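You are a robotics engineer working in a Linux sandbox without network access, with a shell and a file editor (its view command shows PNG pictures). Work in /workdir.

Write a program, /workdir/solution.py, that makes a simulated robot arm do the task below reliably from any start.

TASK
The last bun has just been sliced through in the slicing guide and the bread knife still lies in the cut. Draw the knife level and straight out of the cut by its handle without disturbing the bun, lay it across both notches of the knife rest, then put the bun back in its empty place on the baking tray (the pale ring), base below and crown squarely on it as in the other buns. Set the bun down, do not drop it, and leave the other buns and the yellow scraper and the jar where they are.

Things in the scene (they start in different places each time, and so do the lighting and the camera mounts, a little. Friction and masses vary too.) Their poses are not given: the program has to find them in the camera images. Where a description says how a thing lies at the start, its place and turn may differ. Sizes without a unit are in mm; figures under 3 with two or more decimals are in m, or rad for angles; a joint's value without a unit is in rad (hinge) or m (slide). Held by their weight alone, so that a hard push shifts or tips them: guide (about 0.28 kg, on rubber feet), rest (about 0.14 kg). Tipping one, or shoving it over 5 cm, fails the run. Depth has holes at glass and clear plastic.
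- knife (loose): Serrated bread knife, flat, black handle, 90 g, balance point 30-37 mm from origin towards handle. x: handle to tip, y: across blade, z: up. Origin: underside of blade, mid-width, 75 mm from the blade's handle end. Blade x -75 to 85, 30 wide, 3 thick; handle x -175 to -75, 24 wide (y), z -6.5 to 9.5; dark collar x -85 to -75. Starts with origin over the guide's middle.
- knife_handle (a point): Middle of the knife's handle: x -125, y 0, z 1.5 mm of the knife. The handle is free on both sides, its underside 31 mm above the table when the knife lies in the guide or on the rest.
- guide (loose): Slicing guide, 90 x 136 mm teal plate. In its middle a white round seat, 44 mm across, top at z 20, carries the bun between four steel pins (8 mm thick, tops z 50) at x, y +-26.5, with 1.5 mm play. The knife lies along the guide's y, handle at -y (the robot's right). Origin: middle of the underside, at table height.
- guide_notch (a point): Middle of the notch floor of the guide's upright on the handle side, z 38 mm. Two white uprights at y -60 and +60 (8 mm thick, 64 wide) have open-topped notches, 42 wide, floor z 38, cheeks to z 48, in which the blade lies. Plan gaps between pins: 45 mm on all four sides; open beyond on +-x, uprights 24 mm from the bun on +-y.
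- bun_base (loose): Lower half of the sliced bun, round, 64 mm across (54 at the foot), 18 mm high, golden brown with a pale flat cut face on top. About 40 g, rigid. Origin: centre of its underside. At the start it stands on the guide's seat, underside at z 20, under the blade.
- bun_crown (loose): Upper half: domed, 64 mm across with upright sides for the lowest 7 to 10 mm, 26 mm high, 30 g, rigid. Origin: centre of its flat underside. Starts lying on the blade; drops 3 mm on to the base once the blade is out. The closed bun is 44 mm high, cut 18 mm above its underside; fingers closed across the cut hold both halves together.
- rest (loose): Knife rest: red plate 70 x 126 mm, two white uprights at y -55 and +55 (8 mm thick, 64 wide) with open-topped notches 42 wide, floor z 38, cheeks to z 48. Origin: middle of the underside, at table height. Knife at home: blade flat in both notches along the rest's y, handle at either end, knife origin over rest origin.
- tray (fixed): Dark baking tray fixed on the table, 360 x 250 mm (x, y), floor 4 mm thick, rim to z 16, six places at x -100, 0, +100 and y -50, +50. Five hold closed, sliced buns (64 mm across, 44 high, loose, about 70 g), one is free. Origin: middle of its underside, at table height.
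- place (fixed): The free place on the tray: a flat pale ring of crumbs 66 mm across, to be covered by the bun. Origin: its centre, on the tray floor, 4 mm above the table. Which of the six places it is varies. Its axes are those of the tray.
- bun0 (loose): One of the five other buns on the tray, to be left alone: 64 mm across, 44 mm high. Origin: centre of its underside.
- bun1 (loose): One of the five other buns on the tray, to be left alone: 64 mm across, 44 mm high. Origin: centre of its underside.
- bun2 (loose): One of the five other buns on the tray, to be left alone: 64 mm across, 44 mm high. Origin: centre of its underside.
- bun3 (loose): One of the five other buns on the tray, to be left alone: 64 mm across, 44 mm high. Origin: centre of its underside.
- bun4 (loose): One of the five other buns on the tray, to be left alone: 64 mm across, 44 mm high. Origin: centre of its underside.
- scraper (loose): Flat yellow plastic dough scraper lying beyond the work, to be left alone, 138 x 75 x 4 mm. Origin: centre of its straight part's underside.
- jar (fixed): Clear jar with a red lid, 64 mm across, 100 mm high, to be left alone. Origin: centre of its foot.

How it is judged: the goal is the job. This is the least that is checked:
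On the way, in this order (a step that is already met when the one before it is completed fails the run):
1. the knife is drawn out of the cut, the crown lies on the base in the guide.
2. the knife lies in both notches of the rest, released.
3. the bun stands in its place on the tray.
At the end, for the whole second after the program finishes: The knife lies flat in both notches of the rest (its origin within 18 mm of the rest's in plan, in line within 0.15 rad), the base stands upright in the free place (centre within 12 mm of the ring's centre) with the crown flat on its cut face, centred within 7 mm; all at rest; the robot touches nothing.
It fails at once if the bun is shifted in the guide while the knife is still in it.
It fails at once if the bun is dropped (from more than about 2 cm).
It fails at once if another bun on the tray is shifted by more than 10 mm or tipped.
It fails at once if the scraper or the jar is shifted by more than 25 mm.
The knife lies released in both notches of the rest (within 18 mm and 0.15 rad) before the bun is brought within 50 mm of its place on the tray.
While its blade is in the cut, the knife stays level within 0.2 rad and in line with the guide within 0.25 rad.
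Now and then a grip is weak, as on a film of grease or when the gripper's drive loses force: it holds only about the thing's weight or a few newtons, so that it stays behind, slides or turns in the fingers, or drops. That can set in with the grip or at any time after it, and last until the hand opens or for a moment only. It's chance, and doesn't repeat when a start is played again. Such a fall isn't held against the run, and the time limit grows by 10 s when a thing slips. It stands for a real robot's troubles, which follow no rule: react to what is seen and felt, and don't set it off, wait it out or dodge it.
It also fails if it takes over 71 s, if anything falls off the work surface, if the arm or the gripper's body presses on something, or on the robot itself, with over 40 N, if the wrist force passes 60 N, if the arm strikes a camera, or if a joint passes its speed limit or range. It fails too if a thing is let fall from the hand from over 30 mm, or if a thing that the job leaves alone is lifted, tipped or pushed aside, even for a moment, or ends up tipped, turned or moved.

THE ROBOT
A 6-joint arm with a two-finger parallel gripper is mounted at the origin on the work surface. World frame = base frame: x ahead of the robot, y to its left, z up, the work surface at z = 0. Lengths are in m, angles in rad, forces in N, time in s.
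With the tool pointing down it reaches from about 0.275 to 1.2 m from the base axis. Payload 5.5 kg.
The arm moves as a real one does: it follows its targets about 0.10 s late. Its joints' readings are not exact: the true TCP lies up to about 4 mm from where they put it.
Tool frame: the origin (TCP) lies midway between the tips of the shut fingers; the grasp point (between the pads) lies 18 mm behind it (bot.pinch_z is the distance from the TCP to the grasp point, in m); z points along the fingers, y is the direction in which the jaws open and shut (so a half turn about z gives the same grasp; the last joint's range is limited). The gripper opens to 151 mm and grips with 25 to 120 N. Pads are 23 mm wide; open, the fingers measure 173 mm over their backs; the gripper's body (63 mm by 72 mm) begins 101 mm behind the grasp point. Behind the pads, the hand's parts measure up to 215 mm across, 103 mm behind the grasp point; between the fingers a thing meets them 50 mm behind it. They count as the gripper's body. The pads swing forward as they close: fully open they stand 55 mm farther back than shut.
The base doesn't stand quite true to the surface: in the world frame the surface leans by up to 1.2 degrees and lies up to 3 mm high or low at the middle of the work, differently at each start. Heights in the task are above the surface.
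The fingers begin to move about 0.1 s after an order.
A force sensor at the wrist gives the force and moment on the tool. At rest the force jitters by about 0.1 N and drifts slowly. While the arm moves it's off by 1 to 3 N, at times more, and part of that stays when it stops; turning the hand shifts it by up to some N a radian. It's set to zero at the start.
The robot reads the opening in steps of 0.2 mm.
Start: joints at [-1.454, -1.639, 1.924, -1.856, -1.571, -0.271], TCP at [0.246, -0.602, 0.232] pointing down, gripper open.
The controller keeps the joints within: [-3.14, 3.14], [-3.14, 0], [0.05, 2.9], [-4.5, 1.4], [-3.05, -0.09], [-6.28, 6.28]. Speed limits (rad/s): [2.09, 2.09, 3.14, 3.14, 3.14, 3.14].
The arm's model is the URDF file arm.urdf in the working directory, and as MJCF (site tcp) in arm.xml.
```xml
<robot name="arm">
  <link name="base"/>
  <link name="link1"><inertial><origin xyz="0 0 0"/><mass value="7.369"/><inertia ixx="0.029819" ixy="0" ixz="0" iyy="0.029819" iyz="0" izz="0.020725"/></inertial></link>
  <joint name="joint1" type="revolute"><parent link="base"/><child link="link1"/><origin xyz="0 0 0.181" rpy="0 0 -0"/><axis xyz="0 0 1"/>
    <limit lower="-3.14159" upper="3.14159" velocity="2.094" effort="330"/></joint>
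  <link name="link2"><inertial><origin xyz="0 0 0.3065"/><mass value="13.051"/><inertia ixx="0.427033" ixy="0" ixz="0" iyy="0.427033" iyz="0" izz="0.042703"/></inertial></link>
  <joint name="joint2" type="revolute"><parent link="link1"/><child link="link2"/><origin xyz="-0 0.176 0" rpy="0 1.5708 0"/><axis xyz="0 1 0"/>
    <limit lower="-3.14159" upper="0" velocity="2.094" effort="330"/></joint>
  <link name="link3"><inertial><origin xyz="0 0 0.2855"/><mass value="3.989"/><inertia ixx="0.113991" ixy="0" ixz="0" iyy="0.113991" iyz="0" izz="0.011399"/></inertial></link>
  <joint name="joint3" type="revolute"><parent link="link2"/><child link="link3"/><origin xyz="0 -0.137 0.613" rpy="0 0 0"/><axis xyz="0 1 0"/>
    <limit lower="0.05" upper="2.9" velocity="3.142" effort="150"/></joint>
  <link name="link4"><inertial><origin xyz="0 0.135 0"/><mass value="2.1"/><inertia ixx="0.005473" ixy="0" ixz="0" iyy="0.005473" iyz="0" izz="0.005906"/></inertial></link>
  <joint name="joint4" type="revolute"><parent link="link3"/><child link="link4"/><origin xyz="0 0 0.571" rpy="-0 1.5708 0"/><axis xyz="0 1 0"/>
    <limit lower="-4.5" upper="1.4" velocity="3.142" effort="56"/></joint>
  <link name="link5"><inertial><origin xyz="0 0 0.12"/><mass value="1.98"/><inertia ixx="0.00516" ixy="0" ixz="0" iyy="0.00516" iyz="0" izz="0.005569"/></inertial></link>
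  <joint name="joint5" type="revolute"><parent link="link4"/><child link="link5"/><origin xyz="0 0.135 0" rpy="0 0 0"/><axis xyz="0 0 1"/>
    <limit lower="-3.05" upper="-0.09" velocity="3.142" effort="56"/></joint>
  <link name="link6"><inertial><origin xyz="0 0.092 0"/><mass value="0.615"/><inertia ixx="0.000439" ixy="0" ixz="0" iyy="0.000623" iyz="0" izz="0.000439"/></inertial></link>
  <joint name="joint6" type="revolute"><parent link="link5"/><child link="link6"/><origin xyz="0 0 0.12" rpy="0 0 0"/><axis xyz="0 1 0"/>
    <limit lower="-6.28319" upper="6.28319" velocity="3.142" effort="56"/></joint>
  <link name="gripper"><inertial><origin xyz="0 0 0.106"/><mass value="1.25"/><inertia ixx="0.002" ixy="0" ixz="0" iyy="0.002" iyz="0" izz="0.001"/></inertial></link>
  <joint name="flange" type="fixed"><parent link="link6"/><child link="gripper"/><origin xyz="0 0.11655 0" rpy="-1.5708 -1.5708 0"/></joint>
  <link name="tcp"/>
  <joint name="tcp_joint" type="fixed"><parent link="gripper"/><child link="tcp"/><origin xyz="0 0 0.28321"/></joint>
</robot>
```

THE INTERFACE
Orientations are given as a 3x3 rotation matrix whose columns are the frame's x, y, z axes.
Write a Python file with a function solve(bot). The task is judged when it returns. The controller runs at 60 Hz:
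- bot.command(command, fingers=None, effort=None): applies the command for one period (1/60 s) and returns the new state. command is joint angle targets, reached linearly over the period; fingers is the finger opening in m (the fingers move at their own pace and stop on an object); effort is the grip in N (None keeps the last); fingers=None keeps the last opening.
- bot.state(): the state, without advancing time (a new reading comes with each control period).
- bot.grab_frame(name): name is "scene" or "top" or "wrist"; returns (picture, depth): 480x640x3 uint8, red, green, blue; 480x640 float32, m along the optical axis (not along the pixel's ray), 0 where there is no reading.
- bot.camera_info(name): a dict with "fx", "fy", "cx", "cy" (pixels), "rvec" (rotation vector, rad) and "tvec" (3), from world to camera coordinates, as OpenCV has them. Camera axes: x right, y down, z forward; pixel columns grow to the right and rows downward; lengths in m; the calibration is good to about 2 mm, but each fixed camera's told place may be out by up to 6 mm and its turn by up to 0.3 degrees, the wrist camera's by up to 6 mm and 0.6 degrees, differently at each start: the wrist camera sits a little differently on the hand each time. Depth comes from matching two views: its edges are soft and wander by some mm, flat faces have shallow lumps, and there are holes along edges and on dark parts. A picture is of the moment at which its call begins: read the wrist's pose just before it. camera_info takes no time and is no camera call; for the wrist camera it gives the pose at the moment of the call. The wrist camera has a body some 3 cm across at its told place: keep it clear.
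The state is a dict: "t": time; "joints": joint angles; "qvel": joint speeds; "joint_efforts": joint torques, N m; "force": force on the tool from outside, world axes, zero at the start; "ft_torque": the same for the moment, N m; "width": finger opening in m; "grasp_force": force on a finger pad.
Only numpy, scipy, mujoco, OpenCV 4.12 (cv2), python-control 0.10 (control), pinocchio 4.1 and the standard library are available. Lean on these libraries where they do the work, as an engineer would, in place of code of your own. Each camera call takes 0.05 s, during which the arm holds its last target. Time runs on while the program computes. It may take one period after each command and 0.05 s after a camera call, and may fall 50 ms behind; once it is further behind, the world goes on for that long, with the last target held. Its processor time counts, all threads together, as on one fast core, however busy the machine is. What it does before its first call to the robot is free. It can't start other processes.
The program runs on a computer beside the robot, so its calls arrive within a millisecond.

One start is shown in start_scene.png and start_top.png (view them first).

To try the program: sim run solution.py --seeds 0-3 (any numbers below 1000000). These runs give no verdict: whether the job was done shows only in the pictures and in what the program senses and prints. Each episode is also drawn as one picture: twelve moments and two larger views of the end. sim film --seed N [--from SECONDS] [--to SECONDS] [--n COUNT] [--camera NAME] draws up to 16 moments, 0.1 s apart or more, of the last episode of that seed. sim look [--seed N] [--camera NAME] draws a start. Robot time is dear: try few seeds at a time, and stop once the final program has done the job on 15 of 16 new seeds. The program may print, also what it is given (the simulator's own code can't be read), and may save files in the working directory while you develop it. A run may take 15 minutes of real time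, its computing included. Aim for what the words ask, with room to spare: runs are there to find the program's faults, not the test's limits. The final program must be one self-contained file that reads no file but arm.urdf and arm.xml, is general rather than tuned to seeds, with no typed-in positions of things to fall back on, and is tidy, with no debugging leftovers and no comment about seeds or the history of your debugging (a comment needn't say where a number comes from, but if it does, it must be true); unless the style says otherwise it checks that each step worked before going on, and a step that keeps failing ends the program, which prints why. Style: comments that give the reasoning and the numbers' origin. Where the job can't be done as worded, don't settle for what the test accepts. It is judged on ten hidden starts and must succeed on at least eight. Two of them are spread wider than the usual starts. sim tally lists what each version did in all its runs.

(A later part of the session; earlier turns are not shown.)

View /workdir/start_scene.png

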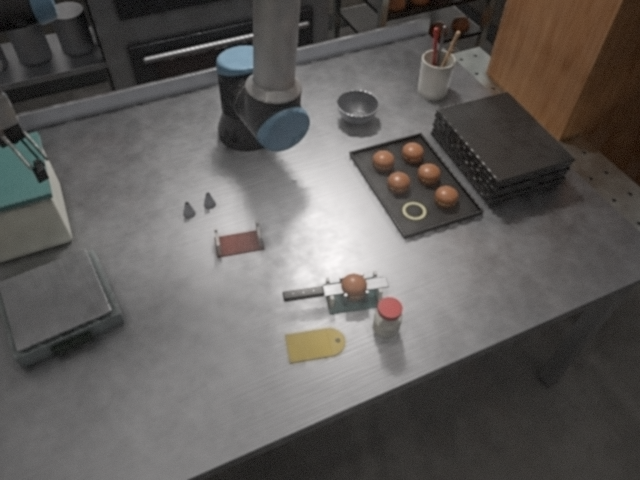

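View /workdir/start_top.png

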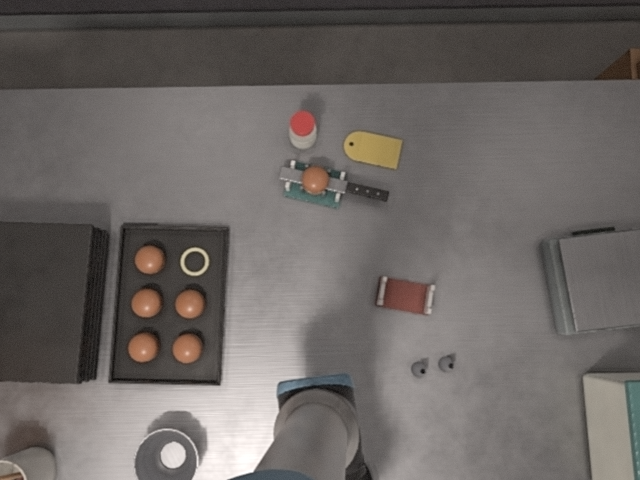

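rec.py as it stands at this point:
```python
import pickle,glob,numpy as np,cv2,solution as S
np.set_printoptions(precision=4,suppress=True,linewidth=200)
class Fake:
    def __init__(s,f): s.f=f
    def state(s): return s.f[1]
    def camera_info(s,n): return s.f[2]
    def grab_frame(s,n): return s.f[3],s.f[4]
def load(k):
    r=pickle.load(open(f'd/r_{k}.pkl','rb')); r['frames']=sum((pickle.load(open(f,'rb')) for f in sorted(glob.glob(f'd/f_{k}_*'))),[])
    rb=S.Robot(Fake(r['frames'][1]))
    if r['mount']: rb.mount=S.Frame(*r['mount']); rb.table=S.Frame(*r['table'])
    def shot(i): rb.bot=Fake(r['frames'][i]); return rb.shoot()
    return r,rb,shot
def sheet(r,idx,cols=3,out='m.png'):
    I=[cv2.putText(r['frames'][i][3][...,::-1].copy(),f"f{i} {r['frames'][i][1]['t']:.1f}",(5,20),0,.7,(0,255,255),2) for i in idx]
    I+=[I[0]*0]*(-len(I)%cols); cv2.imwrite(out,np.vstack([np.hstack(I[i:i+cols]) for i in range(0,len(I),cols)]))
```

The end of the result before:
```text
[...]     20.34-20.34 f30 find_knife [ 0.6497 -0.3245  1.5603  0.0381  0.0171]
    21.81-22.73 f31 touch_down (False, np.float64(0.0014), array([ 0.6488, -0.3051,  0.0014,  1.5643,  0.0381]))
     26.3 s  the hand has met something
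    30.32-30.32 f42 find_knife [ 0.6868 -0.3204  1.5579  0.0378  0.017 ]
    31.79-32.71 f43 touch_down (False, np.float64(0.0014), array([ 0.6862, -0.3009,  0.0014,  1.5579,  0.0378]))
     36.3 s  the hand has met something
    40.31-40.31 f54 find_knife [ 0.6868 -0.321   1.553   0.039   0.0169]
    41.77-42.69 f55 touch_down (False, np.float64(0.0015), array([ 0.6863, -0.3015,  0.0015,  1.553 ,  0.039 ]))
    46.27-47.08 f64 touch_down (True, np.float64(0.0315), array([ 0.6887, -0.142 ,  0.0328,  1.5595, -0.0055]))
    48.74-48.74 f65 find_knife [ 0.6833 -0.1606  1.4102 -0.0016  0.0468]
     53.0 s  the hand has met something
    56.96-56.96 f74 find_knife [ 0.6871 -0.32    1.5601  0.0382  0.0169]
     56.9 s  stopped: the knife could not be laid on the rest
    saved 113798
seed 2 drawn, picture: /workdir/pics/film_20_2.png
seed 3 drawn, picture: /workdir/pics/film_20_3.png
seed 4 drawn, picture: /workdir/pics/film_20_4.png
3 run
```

```bash
cd /workdir; python - <<'E'
from rec import *
r,rb,shot=load(113798); sheet(r,[26,27,28,29,30,39,40,65,66],3)
for e in r['ev']:
    if e[1]=='knife_in_hand' and e[2]!='in' and 14<e[0]<17: print(e[2])
r,rb,shot=load(110625)
for e in r['ev']:
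    if e[1]=='knife_in_hand' and e[2]!='in' and e[0]<15: print(e[2])
l=r['log']; print(l[(l[:,0]>8.8)&(l[:,0]<14.5)][::14,:9])
E
```

View /workdir/m.png

```text
14.18-14.18 f22 knife_in_hand [0.0307 0.024  0.0067]
14.47-14.47 f23 knife_in_hand [0.0308 0.024  0.0078]
14.88-14.88 f24 knife_in_hand [0.0309 0.024  0.0078]
15.18-15.18 f25 knife_in_hand [0.0306 0.024  0.0077]
15.47-15.47 f26 knife_in_hand [0.0306 0.024  0.0076]
15.78-15.78 f27 knife_in_hand [0.0308 0.0245 0.0291]
16.07-16.07 f28 knife_in_hand [0.0288 0.024  0.4564]
16.32-16.32 f29 knife_in_hand [0.0289 0.024  0.4553]
9.17-9.17 f6 knife_in_hand [ 0.0305  0.0238 -0.0041]
9.63-9.63 f7 knife_in_hand [0.0303 0.0241 0.0088]
9.93-9.93 f8 knife_in_hand [0.0303 0.0241 0.0063]
10.23-10.23 f9 knife_in_hand [0.0305 0.0241 0.0072]
10.53-10.53 f10 knife_in_hand [0.0302 0.0241 0.0055]
10.83-10.83 f11 knife_in_hand [0.0309 0.0241 0.0058]
11.13-11.13 f12 knife_in_hand [0.0306 0.0241 0.0083]
11.43-11.43 f13 knife_in_hand [0.031  0.0241 0.0071]
11.73-11.73 f14 knife_in_hand [0.0307 0.0241 0.0075]
12.03-12.03 f15 knife_in_hand [0.031  0.0241 0.0088]
12.33-12.33 f16 knife_in_hand [0.0305 0.0242 0.0097]
12.63-12.63 f17 knife_in_hand [0.0307 0.0239 0.0272]
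12.93-12.93 f18 knife_in_hand [0.0306 0.0204 0.193 ]
13.23-13.23 f19 knife_in_hand [0.0303 0.0204 0.1945]
13.62-13.62 f20 knife_in_hand [0.0306 0.0205 0.1963]
13.67-13.67 f21 knife_in_hand [0.0307 0.0204 0.1937]
13.72-13.72 f22 knife_in_hand [0.0302 0.0204 0.1946]
[[ 8.8167  0.0772 -0.232  -0.0127 -0.0215  0.0134  0.0016  0.044   0.    ]
 [ 9.05   -1.2899  0.9628  7.1478  0.7845  0.5045  0.086   0.0212 60.6876]
 [ 9.3333 -0.1992 -0.1131 -0.8561 -0.0599  0.0177 -0.0104  0.0232 18.0863]
 [ 9.5667 -0.0584  0.3307 -0.4206  0.0342 -0.01   -0.0166  0.0232 16.5   ]
 [ 9.85   -0.1992  0.3224 -0.6374  0.0428  0.0111  0.0024  0.0232 16.4888]
 [10.1333  0.0514  0.1293 -0.771   0.0838  0.0135 -0.0018  0.0232 16.4941]
 [10.4167 -0.3828  0.5019 -0.4345  0.0888  0.0096  0.0022  0.0232 16.4929]
 [10.7     0.5371  1.4034 -0.6563  0.087   0.004  -0.0027  0.0232 16.4952]
 [10.9833  0.1273  0.8732 -0.6384  0.1263  0.0053 -0.0079  0.0232 16.4941]
 [11.2667  0.033   0.9691 -0.74    0.1378  0.0009  0.004   0.0232 16.494 ]
 [11.55   -0.057   1.0416 -0.3462  0.1767  0.0046 -0.0103  0.0232 16.4964]
 [11.8333  0.1161  0.6205 -0.3658  0.1503  0.0092  0.0007  0.0232 16.4942]
 [12.1167  0.0928  0.9829 -1.2278  0.116   0.0076  0.0025  0.0232 16.4999]
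 [12.4    -0.035   0.708  -0.2182  0.0568  0.0074 -0.0011  0.0232 16.5003]
 [12.6833 -0.3419  0.0887 -0.0754  0.0056  0.0035 -0.0076  0.0232 14.7865]
 [12.9667 -0.0808 -0.2025 -0.392  -0.0498  0.0304 -0.0018  0.0232 14.7865]
 [13.25   -0.4882  0.2571 -0.1634 -0.0046  0.0284  0.0087  0.0232 16.412 ]
 [13.4833 -0.3622 -0.0693 -0.3433  0.005   0.0141 -0.0088  0.0232 16.41  ]
 [13.8667  0.1572  2.1661 -1.0107  0.3911 -0.033  -0.      0.0232 16.4022]
 [14.1     0.1444 -0.3698 -0.498  -0.0992  0.0368  0.0032  0.0232 16.4045]
 [14.3333  2.2546  0.2961 -0.6004 -0.1179 -0.3726 -0.028   0.0232 16.4019]]
```

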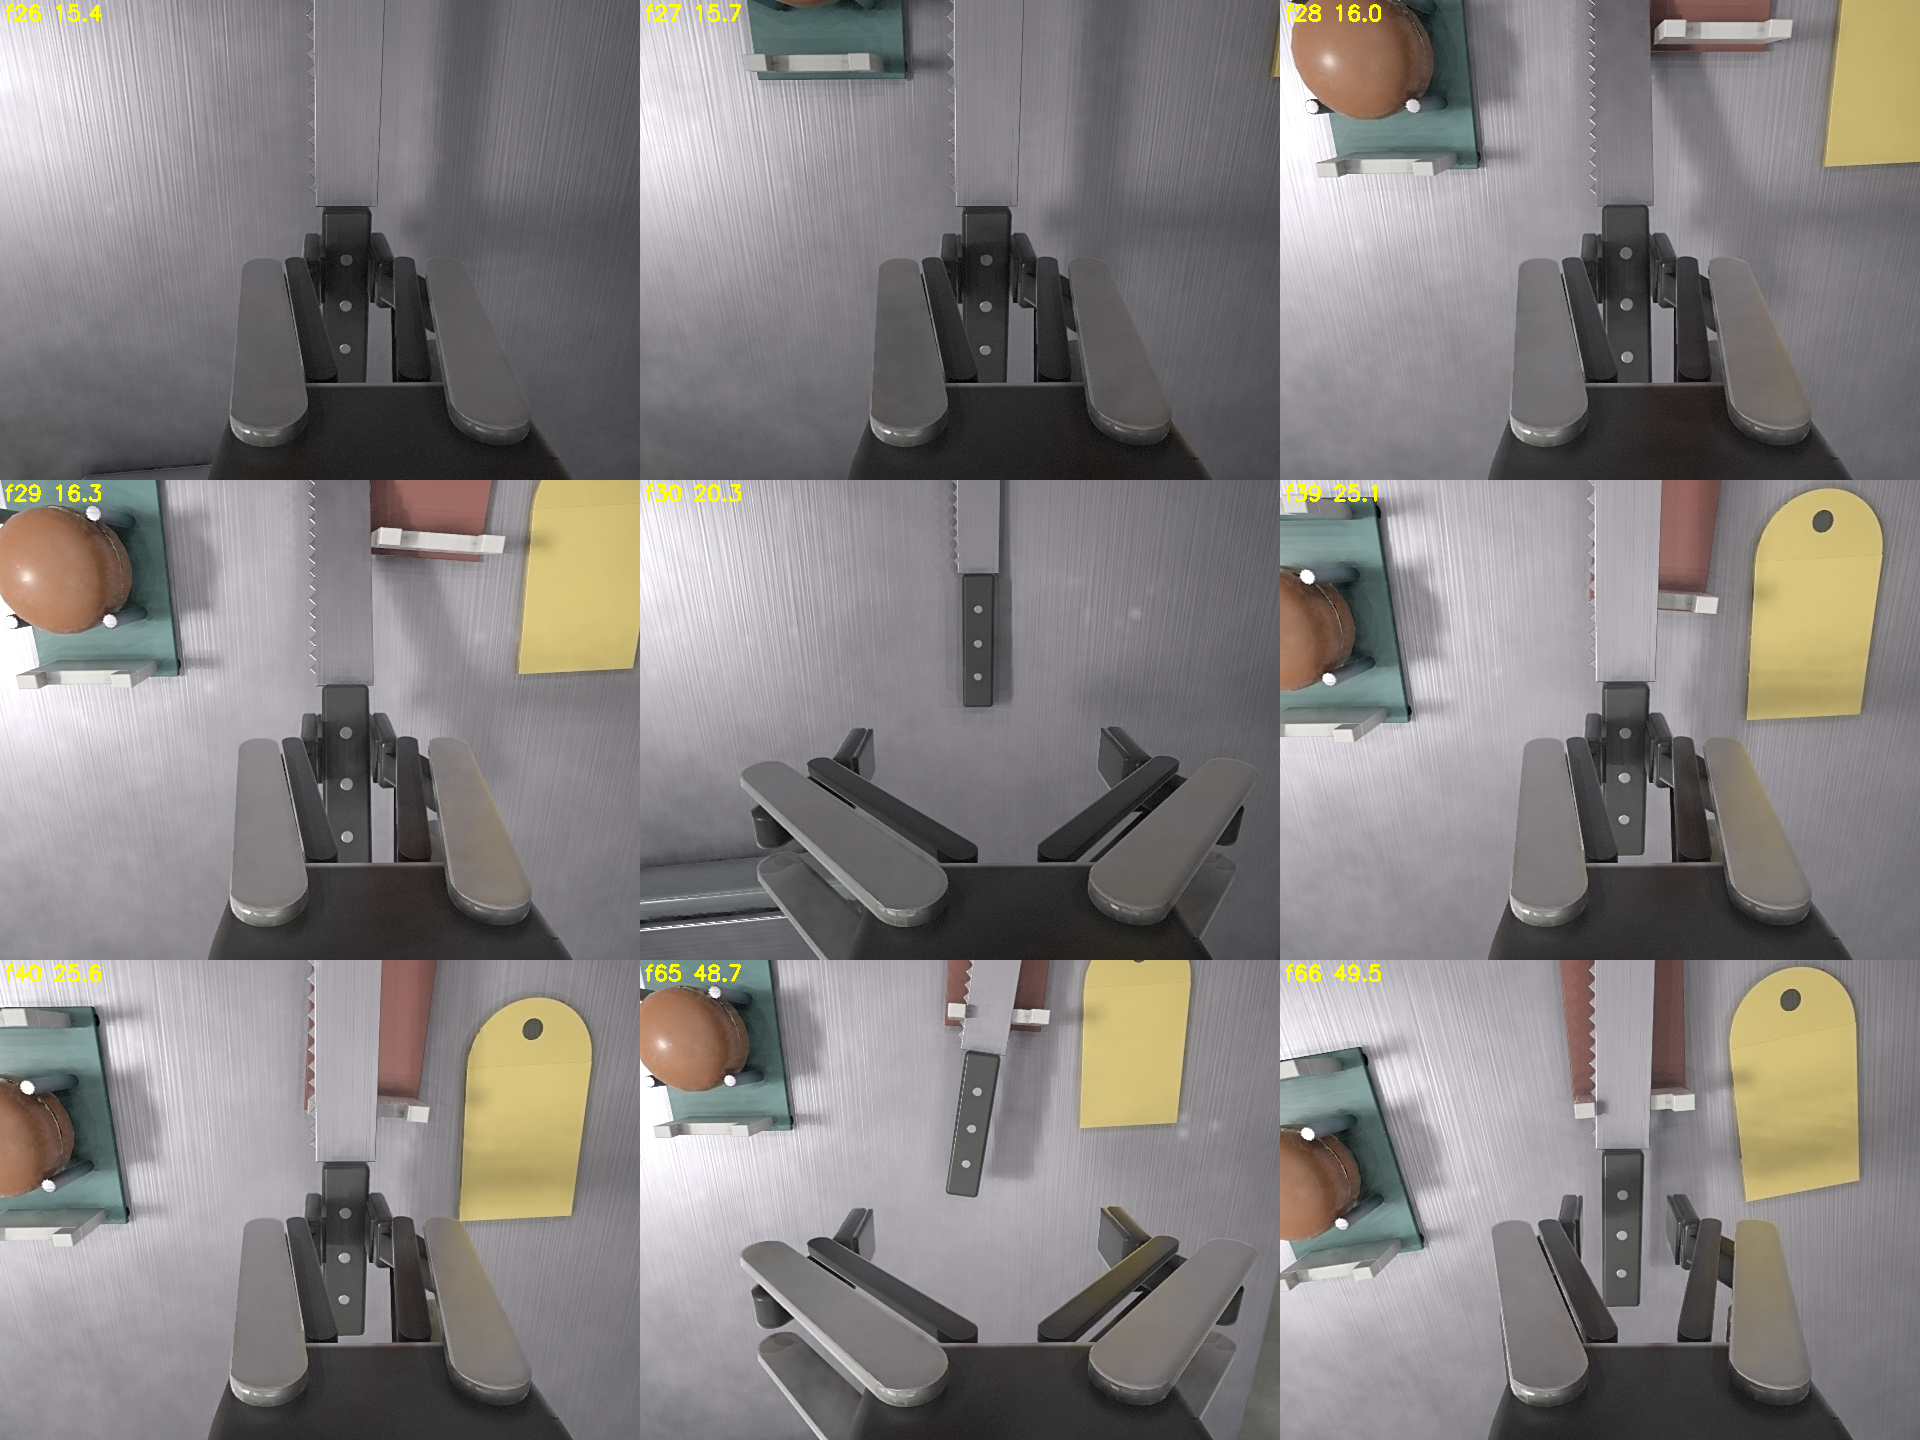

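```bash
cd /workdir; python - <<'E'
from rec import *
for f in sorted(glob.glob('d/r_*')):
    k=f[4:-4]; r,rb,shot=load(k); o=[]
    for i,fr in enumerate(r['frames']):
        if .06<fr[1]['width']<.066:
            v=rb.hand_view(shot(i)); m=(abs(v.xyz[...,1])<.008)&v.between(-.06,-.008)&v.within((0,0),.05)&(v.crust()|v.crumb())
            if m.sum()>100: o.append(np.percentile(v.xyz[m][:,0],[1,99]).mean()*1e3)
    l=r['log']; h=(abs(l[:,7]-.0627)<.0004)&(l[:,8]>0); h2=(abs(l[:,7]-.0212)<.0003)&(l[:,8]>0)
    print(k,np.round(o,1), np.percentile(l[h,8],[0,1,50]) if h.any() else '',np.percentile(l[h2,8],[0,1,50]))
E
```

```text
110429 [2.3 2.3 2.2 2.1 1.6 2.4 2.2 2.4 2.6 1.5 2.4 2.3 2.2 2.5 2.2 2.3 2.1 2.1 2.1 2.2 2. ] [29.0894 31.1975 32.3239] [60.1541 60.2366 60.3325]
110574 [1.6 1.8 2.5 2.2 1.9 2.5 1.7 2.2 2.  1.8 1.8 2.  1.2 1.9 1.8 2.2 2.1 2.1] [29.1502 31.404  32.3545] [60.2747 60.287  60.3879]
110625 [ 1.1 -0.1  0.8  1.   0.9  0.3  1.6  1.6  0.4 -0.4  1.1  0.8 -2.6 -1.7 -1.5 -1.6 -1.9 -2.  -1.7 -2.  -1.8 -1.7 -1.8 -1.2 -1.6 -1.4 -1.6  2.3  2.2  2.   1.4  1.6  2.   1.9  1.9  1.4  1.6  1.3  1.5
  1.7  1.8  1.3] [27.0882 30.4274 32.2727] [60.1915 60.1962 60.637 ]
113798 []  [60.0805 60.2304 60.3347]
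114229 [2.4 2.1 2.2 2.4 2.1 2.4 1.8 2.  2.1 2.  2.3 2.2 2.2 2.6 2.  2.  2.5 2.3 2.6] [28.9494 31.2278 32.3113] [60.4373 60.4374 60.5088]
114657 [ 1.5  1.2  1.3  1.3  0.8  1.   1.2  1.1  0.8  1.4 -5.9 -4.7 -3.3 -1.8 -1.3 -1.5 -1.1 -1.6 -1.9 -1.1 -1.4 -1.  -1.8 -1.7 -2.8 -2.8 -4.  -3.3 -3.4 -3.6 -3.5 -3.6 -3.8 -4.1 -1.8 -1.8 -1.7 -1.8 -1.4
 -1.4 -0.6 -0.6 -0.6 -0.8 -0.9 -1.5] [ 6.6683 14.4686 32.36  ] [59.9741 59.9742 60.0372]
```

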